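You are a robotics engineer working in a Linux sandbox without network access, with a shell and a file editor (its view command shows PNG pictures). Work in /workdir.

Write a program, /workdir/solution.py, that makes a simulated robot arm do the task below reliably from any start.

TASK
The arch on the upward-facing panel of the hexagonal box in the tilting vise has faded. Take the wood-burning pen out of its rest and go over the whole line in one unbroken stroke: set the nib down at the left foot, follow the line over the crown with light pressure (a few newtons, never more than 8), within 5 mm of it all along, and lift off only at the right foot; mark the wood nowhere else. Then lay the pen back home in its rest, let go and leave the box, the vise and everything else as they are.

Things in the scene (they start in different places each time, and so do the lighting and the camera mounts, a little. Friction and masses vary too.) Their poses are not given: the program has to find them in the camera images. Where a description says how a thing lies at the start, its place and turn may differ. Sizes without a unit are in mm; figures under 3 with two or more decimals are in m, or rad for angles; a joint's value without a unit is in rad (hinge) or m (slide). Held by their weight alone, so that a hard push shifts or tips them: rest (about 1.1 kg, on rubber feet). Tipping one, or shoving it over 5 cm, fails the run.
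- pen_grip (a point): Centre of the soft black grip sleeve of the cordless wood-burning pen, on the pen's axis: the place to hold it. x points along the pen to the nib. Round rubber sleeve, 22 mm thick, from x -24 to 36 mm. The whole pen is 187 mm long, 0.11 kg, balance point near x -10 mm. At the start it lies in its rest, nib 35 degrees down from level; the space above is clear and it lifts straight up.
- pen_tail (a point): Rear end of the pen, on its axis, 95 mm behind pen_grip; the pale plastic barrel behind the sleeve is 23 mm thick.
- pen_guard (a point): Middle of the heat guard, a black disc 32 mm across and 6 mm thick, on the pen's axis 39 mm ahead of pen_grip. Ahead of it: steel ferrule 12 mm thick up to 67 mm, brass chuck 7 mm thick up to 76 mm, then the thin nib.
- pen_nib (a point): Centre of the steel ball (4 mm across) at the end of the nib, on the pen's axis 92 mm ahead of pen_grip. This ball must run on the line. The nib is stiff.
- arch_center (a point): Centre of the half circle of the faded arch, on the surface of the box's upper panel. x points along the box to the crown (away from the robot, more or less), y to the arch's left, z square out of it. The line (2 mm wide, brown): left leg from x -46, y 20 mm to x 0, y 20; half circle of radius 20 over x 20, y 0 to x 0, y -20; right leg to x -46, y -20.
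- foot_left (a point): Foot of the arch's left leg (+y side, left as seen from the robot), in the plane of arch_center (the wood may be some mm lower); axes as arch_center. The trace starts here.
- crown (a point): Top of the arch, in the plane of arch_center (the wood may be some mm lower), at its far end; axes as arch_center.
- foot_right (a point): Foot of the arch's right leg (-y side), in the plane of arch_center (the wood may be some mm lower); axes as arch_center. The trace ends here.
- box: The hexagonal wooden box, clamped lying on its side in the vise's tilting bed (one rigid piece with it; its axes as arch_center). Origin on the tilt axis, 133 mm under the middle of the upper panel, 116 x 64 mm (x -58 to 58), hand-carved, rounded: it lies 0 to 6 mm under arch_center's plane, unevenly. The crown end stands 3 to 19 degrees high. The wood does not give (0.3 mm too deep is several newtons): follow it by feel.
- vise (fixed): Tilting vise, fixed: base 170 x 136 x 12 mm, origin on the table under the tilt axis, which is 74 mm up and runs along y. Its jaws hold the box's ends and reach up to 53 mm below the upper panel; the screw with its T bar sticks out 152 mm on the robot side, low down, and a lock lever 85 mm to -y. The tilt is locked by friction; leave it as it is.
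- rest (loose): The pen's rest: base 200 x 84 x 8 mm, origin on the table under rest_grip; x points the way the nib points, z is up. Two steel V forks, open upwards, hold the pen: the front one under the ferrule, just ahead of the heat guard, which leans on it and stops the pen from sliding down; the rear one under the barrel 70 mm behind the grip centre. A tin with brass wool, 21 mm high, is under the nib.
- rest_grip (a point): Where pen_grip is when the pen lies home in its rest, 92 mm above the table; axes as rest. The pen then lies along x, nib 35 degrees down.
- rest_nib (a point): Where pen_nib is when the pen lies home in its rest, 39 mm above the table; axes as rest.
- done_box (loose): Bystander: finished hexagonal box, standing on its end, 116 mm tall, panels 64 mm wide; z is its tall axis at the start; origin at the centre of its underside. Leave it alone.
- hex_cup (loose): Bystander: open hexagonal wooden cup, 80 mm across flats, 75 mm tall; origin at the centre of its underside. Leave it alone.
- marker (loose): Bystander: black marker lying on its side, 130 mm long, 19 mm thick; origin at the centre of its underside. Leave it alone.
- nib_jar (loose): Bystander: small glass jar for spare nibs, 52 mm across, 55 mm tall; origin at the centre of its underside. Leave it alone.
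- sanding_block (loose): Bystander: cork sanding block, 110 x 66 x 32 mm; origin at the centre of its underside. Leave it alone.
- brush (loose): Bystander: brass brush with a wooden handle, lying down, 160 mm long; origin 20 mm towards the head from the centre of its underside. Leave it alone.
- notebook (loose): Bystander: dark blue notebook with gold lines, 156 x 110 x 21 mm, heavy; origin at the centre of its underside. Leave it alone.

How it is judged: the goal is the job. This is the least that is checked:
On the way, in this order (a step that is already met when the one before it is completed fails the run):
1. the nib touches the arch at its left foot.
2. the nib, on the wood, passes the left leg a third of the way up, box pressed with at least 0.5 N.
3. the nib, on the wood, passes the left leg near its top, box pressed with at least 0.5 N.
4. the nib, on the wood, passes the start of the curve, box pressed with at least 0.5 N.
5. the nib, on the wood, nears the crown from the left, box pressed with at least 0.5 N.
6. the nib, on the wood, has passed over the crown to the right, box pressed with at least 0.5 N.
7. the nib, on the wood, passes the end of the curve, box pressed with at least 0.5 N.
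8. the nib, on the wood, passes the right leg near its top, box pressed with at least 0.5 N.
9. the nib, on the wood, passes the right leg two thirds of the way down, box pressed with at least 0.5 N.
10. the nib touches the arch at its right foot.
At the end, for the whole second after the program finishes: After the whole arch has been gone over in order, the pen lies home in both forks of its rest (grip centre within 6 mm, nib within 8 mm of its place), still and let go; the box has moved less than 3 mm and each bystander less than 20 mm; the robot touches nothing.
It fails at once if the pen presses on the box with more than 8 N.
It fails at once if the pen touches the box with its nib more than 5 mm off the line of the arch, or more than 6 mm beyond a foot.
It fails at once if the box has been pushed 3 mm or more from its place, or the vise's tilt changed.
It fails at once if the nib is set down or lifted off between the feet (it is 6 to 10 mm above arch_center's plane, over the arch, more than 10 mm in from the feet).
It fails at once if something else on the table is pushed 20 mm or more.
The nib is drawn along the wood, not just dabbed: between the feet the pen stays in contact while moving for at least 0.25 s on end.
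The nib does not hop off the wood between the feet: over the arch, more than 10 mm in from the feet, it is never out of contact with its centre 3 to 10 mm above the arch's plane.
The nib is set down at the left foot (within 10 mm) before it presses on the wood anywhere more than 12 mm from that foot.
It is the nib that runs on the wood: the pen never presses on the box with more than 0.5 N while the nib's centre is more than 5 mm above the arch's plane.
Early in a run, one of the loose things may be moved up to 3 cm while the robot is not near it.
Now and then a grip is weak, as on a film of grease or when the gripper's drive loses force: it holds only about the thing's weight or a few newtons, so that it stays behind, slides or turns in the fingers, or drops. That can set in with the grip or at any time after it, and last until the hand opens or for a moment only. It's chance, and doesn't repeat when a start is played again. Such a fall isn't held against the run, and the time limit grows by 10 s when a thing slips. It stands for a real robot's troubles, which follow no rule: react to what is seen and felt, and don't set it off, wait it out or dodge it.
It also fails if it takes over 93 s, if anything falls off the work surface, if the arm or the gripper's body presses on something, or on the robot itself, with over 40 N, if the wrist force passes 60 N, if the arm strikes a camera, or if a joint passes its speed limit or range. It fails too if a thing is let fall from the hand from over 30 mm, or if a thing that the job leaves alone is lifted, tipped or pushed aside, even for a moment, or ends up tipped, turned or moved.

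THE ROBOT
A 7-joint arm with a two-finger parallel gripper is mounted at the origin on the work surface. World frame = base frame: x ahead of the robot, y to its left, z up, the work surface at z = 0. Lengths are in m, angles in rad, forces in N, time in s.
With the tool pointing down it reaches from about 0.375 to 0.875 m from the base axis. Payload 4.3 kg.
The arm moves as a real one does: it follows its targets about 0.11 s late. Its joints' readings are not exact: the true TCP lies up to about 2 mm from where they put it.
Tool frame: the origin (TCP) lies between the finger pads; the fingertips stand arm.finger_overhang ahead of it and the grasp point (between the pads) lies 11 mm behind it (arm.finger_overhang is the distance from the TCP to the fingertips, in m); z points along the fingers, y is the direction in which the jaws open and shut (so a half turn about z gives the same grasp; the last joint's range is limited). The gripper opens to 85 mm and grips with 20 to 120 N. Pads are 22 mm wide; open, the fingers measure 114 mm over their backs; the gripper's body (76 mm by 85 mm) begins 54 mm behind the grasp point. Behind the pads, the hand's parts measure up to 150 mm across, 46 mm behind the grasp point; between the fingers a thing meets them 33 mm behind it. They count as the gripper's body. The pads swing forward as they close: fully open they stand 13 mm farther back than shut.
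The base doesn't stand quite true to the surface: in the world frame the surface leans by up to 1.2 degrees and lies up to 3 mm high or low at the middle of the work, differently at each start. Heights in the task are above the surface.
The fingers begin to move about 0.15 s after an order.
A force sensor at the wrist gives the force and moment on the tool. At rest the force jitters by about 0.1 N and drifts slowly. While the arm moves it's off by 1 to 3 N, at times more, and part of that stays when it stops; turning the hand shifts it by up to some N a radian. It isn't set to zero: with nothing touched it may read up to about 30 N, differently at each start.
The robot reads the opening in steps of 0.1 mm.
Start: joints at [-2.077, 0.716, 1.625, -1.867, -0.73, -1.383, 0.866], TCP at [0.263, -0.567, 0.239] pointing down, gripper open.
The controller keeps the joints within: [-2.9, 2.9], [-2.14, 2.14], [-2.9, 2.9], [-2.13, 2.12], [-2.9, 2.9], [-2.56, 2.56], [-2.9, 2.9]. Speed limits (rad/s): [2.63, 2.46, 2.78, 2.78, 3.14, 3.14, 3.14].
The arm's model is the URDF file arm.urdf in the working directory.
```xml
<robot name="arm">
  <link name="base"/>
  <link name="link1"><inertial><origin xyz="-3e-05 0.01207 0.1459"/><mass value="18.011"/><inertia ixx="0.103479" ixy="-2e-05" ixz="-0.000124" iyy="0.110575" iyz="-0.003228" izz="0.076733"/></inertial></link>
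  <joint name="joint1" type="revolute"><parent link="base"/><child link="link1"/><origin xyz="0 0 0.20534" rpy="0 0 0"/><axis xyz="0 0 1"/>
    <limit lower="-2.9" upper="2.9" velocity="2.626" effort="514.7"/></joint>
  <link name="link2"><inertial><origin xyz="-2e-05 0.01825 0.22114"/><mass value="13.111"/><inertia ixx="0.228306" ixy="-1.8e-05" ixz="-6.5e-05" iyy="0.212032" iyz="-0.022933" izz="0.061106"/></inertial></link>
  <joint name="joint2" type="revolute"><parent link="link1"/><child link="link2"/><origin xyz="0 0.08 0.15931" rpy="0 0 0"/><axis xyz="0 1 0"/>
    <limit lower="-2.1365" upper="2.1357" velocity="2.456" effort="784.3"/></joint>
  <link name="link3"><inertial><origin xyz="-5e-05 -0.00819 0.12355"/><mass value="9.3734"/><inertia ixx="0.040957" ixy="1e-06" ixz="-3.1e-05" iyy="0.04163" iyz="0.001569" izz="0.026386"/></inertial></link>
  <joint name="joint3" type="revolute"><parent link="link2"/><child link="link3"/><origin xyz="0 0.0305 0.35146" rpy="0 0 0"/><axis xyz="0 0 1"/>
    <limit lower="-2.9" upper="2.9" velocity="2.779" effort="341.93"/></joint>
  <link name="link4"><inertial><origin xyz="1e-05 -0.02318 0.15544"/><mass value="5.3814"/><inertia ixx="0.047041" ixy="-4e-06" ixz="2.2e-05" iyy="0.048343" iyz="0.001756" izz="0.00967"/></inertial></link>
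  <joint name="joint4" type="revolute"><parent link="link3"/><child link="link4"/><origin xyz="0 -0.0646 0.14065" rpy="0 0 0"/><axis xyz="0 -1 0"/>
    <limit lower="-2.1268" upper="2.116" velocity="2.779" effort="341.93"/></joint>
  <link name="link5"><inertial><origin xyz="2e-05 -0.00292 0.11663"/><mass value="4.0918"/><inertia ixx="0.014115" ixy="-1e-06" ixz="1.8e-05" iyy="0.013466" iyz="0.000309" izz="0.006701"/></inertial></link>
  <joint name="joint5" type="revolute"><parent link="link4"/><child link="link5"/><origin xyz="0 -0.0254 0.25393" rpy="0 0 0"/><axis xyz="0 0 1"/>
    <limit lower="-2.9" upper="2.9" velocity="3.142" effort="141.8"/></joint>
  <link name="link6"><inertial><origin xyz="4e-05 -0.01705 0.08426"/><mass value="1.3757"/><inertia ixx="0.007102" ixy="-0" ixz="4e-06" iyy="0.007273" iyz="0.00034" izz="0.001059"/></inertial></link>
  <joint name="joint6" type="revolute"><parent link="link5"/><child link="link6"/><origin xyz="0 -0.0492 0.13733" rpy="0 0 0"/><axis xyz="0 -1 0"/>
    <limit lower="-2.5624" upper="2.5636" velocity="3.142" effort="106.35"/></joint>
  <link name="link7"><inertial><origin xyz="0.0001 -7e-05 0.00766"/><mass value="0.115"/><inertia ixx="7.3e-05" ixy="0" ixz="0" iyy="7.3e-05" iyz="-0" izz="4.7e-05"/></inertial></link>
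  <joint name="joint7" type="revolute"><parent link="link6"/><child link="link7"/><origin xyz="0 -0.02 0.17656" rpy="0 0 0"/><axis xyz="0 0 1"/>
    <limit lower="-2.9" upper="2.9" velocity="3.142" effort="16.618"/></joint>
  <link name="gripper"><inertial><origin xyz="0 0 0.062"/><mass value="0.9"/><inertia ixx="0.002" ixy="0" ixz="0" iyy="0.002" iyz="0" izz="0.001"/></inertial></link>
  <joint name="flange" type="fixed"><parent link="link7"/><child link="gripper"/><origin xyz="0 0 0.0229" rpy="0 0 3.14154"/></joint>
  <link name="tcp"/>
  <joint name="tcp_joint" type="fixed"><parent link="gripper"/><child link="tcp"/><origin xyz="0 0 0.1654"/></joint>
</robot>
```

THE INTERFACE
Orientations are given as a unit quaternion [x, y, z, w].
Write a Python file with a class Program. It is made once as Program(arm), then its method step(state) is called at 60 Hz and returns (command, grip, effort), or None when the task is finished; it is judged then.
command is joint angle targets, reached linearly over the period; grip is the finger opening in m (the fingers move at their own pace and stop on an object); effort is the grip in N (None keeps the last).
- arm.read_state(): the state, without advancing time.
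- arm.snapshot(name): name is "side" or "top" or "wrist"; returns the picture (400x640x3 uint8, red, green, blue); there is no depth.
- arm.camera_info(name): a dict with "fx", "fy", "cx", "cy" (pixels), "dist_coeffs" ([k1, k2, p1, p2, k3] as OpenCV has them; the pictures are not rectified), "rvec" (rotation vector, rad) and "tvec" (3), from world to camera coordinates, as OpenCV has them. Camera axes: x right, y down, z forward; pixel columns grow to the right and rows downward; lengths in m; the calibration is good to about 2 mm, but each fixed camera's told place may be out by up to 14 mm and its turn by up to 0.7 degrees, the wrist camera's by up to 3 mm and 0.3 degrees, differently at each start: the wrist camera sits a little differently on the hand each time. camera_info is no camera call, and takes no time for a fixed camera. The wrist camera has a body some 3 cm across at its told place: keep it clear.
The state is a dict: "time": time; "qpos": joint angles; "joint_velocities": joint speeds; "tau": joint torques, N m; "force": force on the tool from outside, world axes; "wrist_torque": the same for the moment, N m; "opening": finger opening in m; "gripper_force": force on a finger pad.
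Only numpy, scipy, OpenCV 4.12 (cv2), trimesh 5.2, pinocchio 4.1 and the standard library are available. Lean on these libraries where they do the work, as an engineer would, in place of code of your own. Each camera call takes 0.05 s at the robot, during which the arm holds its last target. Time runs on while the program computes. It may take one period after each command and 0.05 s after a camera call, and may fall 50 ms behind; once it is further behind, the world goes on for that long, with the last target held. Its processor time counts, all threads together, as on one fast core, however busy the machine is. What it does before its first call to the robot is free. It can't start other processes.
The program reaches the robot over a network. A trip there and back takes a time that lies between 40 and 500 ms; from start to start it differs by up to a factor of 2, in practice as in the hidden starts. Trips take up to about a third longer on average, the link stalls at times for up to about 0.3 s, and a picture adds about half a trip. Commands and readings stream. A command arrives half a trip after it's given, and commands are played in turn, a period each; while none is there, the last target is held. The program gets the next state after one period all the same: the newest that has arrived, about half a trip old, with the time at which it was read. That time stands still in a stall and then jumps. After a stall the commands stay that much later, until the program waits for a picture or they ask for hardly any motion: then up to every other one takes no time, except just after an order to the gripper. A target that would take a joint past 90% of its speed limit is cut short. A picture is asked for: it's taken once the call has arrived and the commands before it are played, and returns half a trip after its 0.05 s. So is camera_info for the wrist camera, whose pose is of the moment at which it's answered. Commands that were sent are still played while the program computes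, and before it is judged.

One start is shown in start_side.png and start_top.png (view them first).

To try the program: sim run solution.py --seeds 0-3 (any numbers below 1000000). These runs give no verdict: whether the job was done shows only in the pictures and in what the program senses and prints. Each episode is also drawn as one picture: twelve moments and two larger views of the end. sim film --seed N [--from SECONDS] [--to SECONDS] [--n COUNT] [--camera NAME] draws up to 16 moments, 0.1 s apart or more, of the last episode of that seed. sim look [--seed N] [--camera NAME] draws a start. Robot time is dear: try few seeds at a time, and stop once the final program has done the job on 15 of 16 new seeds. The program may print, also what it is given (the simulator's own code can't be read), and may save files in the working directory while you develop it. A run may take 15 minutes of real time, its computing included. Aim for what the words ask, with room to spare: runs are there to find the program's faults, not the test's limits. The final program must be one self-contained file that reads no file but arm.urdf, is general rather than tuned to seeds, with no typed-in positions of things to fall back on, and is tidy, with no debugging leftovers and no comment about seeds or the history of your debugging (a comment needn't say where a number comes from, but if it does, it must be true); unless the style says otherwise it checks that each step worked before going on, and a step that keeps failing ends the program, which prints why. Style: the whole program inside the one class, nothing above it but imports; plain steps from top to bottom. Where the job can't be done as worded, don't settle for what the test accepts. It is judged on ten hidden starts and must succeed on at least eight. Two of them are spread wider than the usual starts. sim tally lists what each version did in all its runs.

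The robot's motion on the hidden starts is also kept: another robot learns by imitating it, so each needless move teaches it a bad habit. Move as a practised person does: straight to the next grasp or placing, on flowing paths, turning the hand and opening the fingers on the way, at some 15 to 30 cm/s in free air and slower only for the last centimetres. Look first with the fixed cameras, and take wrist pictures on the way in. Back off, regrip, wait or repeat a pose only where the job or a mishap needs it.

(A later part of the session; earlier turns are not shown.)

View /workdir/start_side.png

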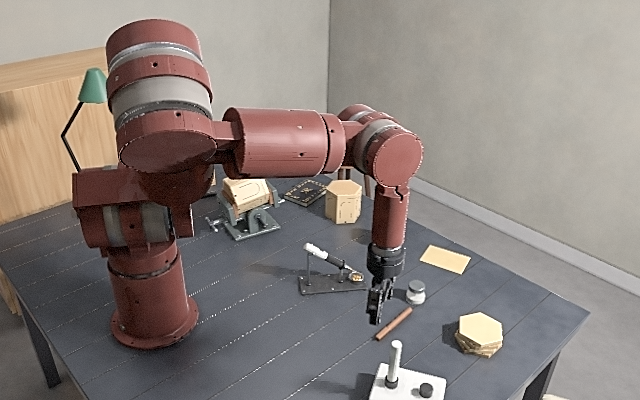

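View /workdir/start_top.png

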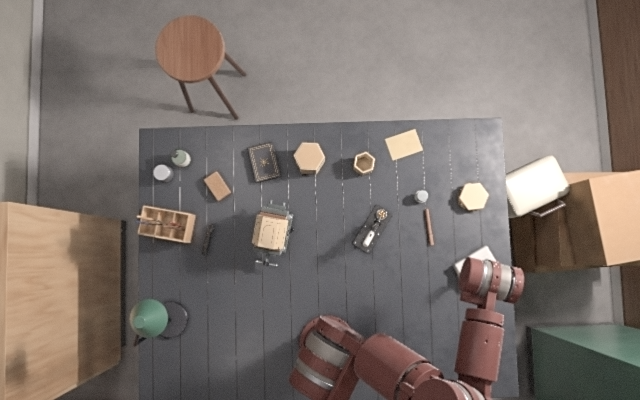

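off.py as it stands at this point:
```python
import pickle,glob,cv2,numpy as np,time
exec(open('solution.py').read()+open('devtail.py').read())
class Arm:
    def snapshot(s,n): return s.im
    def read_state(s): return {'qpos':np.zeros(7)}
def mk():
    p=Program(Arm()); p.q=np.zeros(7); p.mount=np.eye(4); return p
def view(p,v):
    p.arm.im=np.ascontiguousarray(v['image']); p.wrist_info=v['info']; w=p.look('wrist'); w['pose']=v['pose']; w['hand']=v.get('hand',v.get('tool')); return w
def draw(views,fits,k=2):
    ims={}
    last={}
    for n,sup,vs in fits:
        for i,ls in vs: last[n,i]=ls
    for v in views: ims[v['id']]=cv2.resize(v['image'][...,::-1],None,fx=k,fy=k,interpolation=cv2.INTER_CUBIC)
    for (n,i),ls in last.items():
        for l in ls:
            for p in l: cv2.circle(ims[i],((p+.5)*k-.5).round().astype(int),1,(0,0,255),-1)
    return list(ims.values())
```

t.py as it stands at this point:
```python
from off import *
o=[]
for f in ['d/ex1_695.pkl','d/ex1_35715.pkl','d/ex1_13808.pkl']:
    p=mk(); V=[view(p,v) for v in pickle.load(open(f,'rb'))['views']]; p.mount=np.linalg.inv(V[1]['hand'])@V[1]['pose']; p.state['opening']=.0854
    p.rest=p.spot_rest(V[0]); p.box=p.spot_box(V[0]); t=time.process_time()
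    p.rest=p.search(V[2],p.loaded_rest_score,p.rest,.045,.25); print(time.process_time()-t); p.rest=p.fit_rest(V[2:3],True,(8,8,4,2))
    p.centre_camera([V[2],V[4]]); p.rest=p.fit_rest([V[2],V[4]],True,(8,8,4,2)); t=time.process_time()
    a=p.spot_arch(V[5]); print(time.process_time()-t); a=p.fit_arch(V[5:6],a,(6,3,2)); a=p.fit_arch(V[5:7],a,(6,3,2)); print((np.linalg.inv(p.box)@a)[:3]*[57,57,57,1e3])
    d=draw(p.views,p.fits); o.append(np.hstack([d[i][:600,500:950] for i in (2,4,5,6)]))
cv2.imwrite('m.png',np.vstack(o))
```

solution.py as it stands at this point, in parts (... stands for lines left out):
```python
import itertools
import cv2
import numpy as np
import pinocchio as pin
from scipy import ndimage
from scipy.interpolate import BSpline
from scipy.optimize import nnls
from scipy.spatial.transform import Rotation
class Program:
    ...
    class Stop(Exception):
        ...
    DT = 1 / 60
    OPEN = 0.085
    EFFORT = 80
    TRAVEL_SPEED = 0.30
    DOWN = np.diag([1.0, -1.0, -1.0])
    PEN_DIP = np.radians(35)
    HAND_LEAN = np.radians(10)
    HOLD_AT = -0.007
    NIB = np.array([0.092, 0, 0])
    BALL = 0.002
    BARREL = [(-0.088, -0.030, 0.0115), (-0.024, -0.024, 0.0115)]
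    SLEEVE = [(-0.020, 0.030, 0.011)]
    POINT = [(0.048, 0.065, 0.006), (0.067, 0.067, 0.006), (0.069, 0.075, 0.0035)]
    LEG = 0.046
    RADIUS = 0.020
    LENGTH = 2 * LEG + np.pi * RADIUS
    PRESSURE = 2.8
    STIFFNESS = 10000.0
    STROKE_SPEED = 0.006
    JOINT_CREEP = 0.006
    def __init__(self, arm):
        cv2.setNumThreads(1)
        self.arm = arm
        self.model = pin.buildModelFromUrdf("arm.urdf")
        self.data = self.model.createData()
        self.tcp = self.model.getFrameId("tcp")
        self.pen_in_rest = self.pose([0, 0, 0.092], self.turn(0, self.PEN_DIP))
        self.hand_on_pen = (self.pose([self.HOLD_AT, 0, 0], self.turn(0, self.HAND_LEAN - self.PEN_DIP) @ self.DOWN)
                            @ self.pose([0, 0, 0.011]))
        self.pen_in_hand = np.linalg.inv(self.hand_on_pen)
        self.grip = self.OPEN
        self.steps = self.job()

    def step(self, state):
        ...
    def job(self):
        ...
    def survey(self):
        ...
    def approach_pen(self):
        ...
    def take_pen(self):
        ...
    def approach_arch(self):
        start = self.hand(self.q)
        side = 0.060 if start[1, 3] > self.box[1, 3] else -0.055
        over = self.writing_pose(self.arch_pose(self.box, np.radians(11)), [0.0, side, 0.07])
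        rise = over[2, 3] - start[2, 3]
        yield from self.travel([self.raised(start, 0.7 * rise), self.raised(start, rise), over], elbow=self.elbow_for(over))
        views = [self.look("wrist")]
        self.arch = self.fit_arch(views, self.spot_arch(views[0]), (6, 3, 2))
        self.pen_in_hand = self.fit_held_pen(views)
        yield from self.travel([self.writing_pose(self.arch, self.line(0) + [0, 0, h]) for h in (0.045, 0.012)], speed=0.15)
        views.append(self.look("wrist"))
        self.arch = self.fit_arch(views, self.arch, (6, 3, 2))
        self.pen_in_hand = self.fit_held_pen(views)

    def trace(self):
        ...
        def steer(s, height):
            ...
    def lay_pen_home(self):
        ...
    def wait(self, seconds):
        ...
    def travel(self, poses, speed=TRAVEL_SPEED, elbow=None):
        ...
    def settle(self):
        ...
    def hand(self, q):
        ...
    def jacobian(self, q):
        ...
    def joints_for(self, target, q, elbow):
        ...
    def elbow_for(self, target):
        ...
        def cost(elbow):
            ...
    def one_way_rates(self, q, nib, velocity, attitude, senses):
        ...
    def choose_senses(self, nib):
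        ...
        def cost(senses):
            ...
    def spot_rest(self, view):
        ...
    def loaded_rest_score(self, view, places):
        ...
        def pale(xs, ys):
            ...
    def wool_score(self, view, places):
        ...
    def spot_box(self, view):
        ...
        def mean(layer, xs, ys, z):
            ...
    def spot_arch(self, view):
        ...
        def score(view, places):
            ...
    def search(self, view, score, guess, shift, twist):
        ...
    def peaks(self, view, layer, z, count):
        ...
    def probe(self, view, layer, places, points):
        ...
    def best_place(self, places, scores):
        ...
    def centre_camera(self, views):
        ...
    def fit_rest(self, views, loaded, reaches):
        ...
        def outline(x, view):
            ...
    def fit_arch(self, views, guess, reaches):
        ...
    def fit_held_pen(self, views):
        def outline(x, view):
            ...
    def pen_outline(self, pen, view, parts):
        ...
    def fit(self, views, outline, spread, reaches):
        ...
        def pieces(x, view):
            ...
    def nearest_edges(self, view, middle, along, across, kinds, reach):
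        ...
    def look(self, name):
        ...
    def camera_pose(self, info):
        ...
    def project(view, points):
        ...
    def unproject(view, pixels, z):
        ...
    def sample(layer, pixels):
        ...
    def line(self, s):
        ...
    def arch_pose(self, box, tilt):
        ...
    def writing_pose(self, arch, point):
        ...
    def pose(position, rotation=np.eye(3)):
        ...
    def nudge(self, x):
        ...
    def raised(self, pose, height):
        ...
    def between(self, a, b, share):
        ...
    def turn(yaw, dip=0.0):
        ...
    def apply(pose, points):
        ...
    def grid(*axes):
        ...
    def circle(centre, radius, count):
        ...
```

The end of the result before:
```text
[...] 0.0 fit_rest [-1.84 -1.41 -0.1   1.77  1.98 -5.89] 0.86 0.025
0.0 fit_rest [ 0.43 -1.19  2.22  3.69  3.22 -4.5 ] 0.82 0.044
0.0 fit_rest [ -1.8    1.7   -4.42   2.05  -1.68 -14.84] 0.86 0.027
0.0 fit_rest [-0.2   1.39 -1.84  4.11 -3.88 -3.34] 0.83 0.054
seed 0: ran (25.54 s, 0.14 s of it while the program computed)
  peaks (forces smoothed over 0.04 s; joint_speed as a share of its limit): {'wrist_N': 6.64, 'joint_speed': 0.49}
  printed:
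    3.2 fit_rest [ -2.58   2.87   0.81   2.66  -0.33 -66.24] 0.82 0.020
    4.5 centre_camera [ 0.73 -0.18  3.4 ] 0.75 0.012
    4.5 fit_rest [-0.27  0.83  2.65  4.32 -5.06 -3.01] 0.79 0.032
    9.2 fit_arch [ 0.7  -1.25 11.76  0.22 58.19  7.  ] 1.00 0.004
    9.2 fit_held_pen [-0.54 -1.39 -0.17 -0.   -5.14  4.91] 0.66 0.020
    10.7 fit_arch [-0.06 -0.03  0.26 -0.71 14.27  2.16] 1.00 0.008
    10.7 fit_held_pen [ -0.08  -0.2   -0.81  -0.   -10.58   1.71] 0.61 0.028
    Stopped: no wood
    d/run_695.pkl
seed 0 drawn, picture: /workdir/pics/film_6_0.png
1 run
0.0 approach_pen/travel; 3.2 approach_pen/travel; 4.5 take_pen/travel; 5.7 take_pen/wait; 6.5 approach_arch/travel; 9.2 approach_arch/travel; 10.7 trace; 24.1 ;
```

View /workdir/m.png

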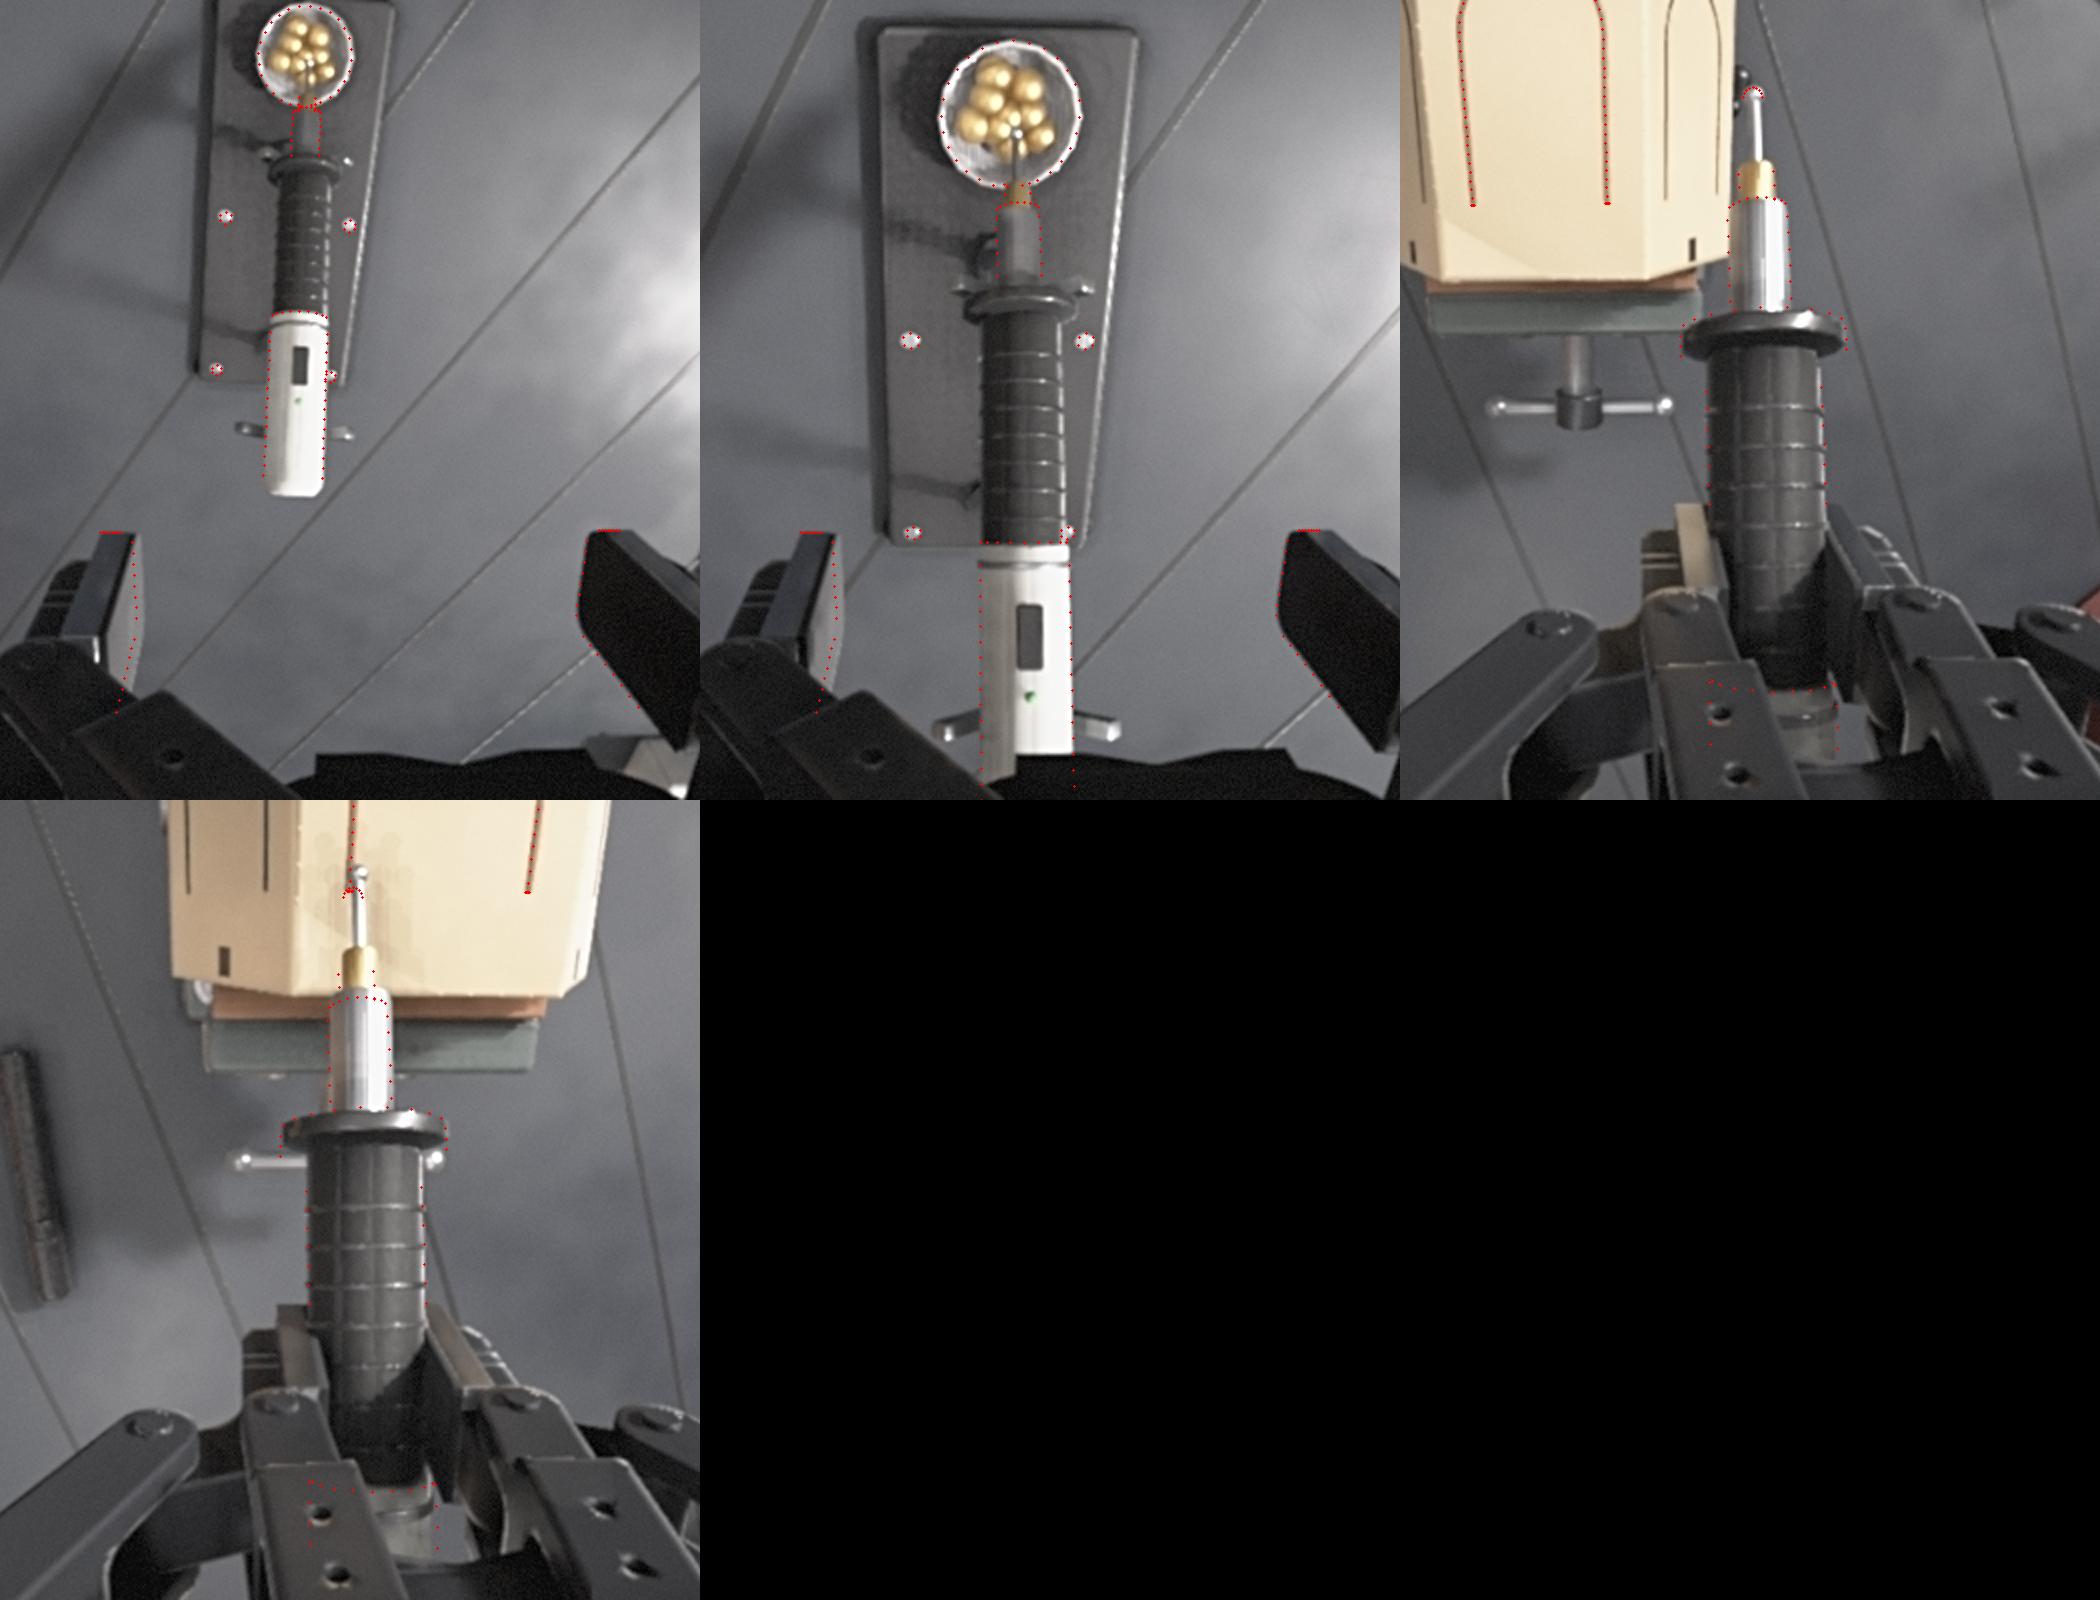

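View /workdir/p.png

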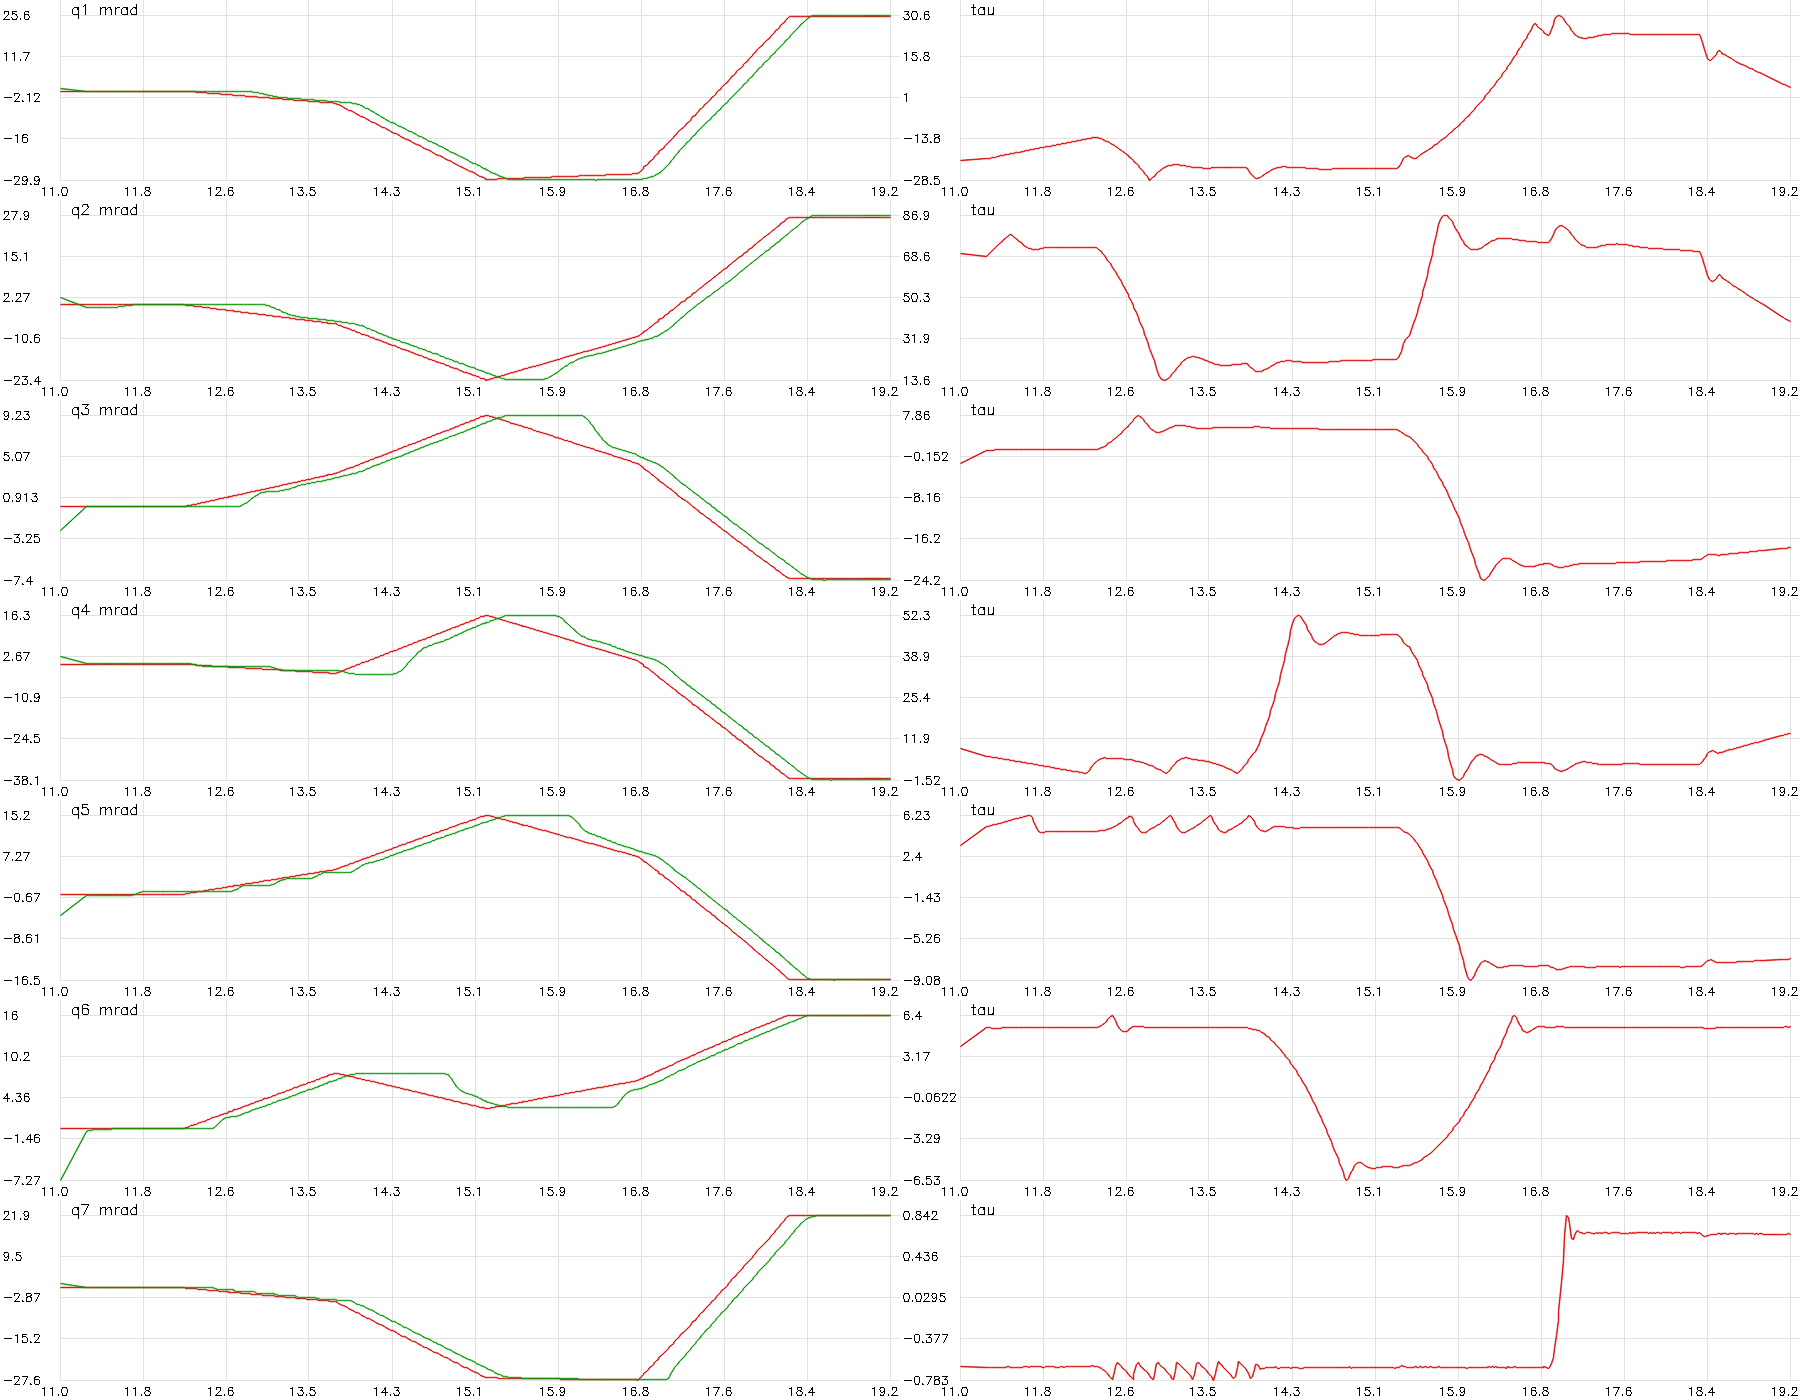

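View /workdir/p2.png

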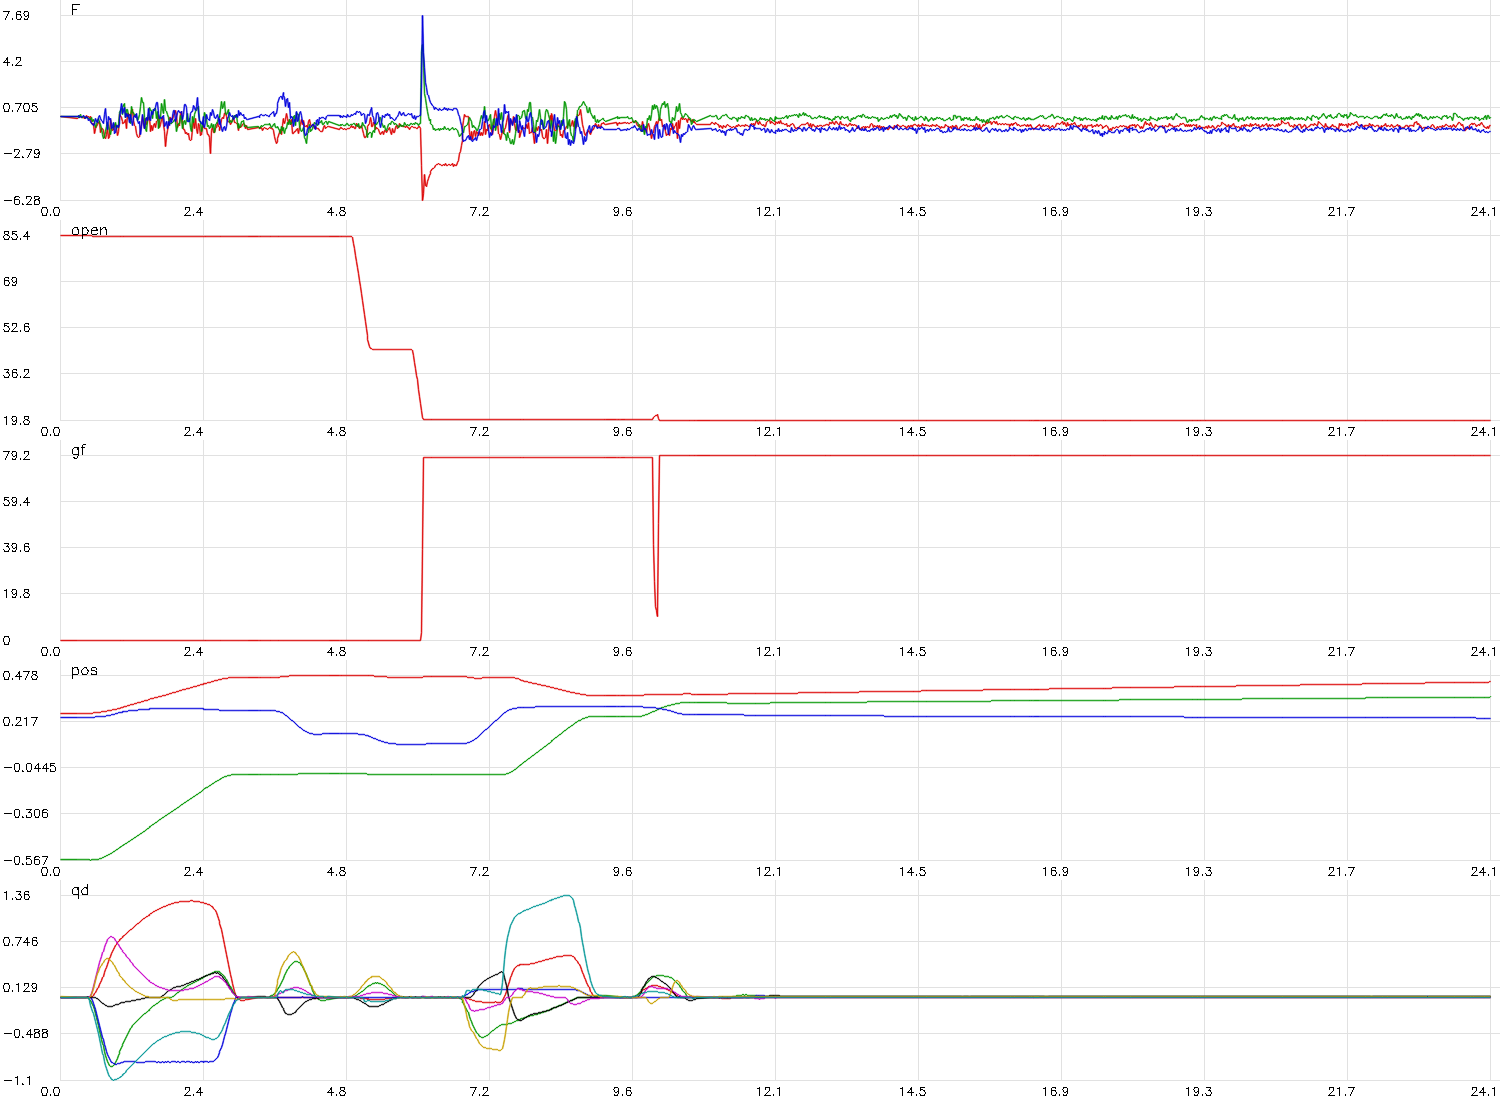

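```bash
cd /workdir; for s in $(seq 0 39); do f=$(sim look --seed $s --camera wrist | sed 's/picture: //'); cp $f looks/wrist_$s.png; done
cat > t.py <<'E'
from off import *
d=pickle.load(open('d/s0.pkl','rb')); p=mk(); V=d['views']
def strip(v,pen,k=10):
    # picture unrolled on the plane through the axis facing the camera, and along the near surface
    _,y,z=p.apply(np.linalg.inv(pen),v['pose'][:3,3]); n=np.array([0,y,z])/np.hypot(y,z); t=np.cross(n,[1,0,0]); o=[]
    g=p.grid(np.arange(-20,20,1/k),np.arange(-60,100,1/k))/1e3
    for r in (0,.011):
        P=g[:,1:]*[1,0,0]+g[:,:1]*t+r*n
        im=cv2.remap(v['image'][...,::-1].copy(),p.project(v,p.apply(pen,P)).reshape(40*k,160*k,2).astype(np.float32),None,cv2.INTER_CUBIC)
        im[::6,::50]=(0,0,255); im[::50,::6]=(0,0,255); im[:20,600]=(0,255,0); o.append(im if r==0 else im[120:280])
    return np.vstack(o)
cv2.imwrite('m.png',np.vstack([strip(V[2],d['rest']@p.pen_in_rest),strip(V[3],V[3]['hand']@V[4]['vars']['pen_in_hand']),strip(V[4],V[4]['hand']@V[4]['vars']['pen_in_hand']@p.nudge(np.array([0,0,0.001,0,-.14,0])))]))
G=[]
for i in range(40):
    g=cv2.GaussianBlur(cv2.imread(f'looks/wrist_{i}.png').mean(2).astype(np.float32),(0,0),.6); g=cv2.resize(np.log(g+20)[240:400,180:620],None,fx=4,fy=4,interpolation=cv2.INTER_CUBIC)
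    G.append(np.tanh(np.hypot(*np.gradient(g))*25))
ref=G[0]
for it in range(3):
    S=np.array([cv2.minMaxLoc(cv2.matchTemplate(g[:460],ref[60:400,60:-60],cv2.TM_CCOEFF_NORMED))[3] for g in G])-60.; S-=S.mean(0)
    ref=np.mean([cv2.warpAffine(g,np.array([[1,0,-s[0]],[0,1,-s[1]]]),g.shape[::-1]) for g,s in zip(G,S)],0)
print(S.std(0)/4,np.abs(S).max(0)/4)
im=np.repeat((ref*255).astype(np.uint8)[...,None],3,2); v=dict(pose=V[0]['vars']['mount'],info=V[1]['info'])
for P in p.grid([-.011,.011],[-.0502,-.0427,.0427,.0502],[-.005,-.0425]):
    cv2.circle(im,((p.project(v,P)-[180,240]+.5)*4).astype(int),3,(0,0,255),-1)
cv2.imwrite('m2.png',im)
E
python t.py
```

View /workdir/m.png

View /workdir/m2.png

```text
[3.28 4.14] [7.28 9.49]
```

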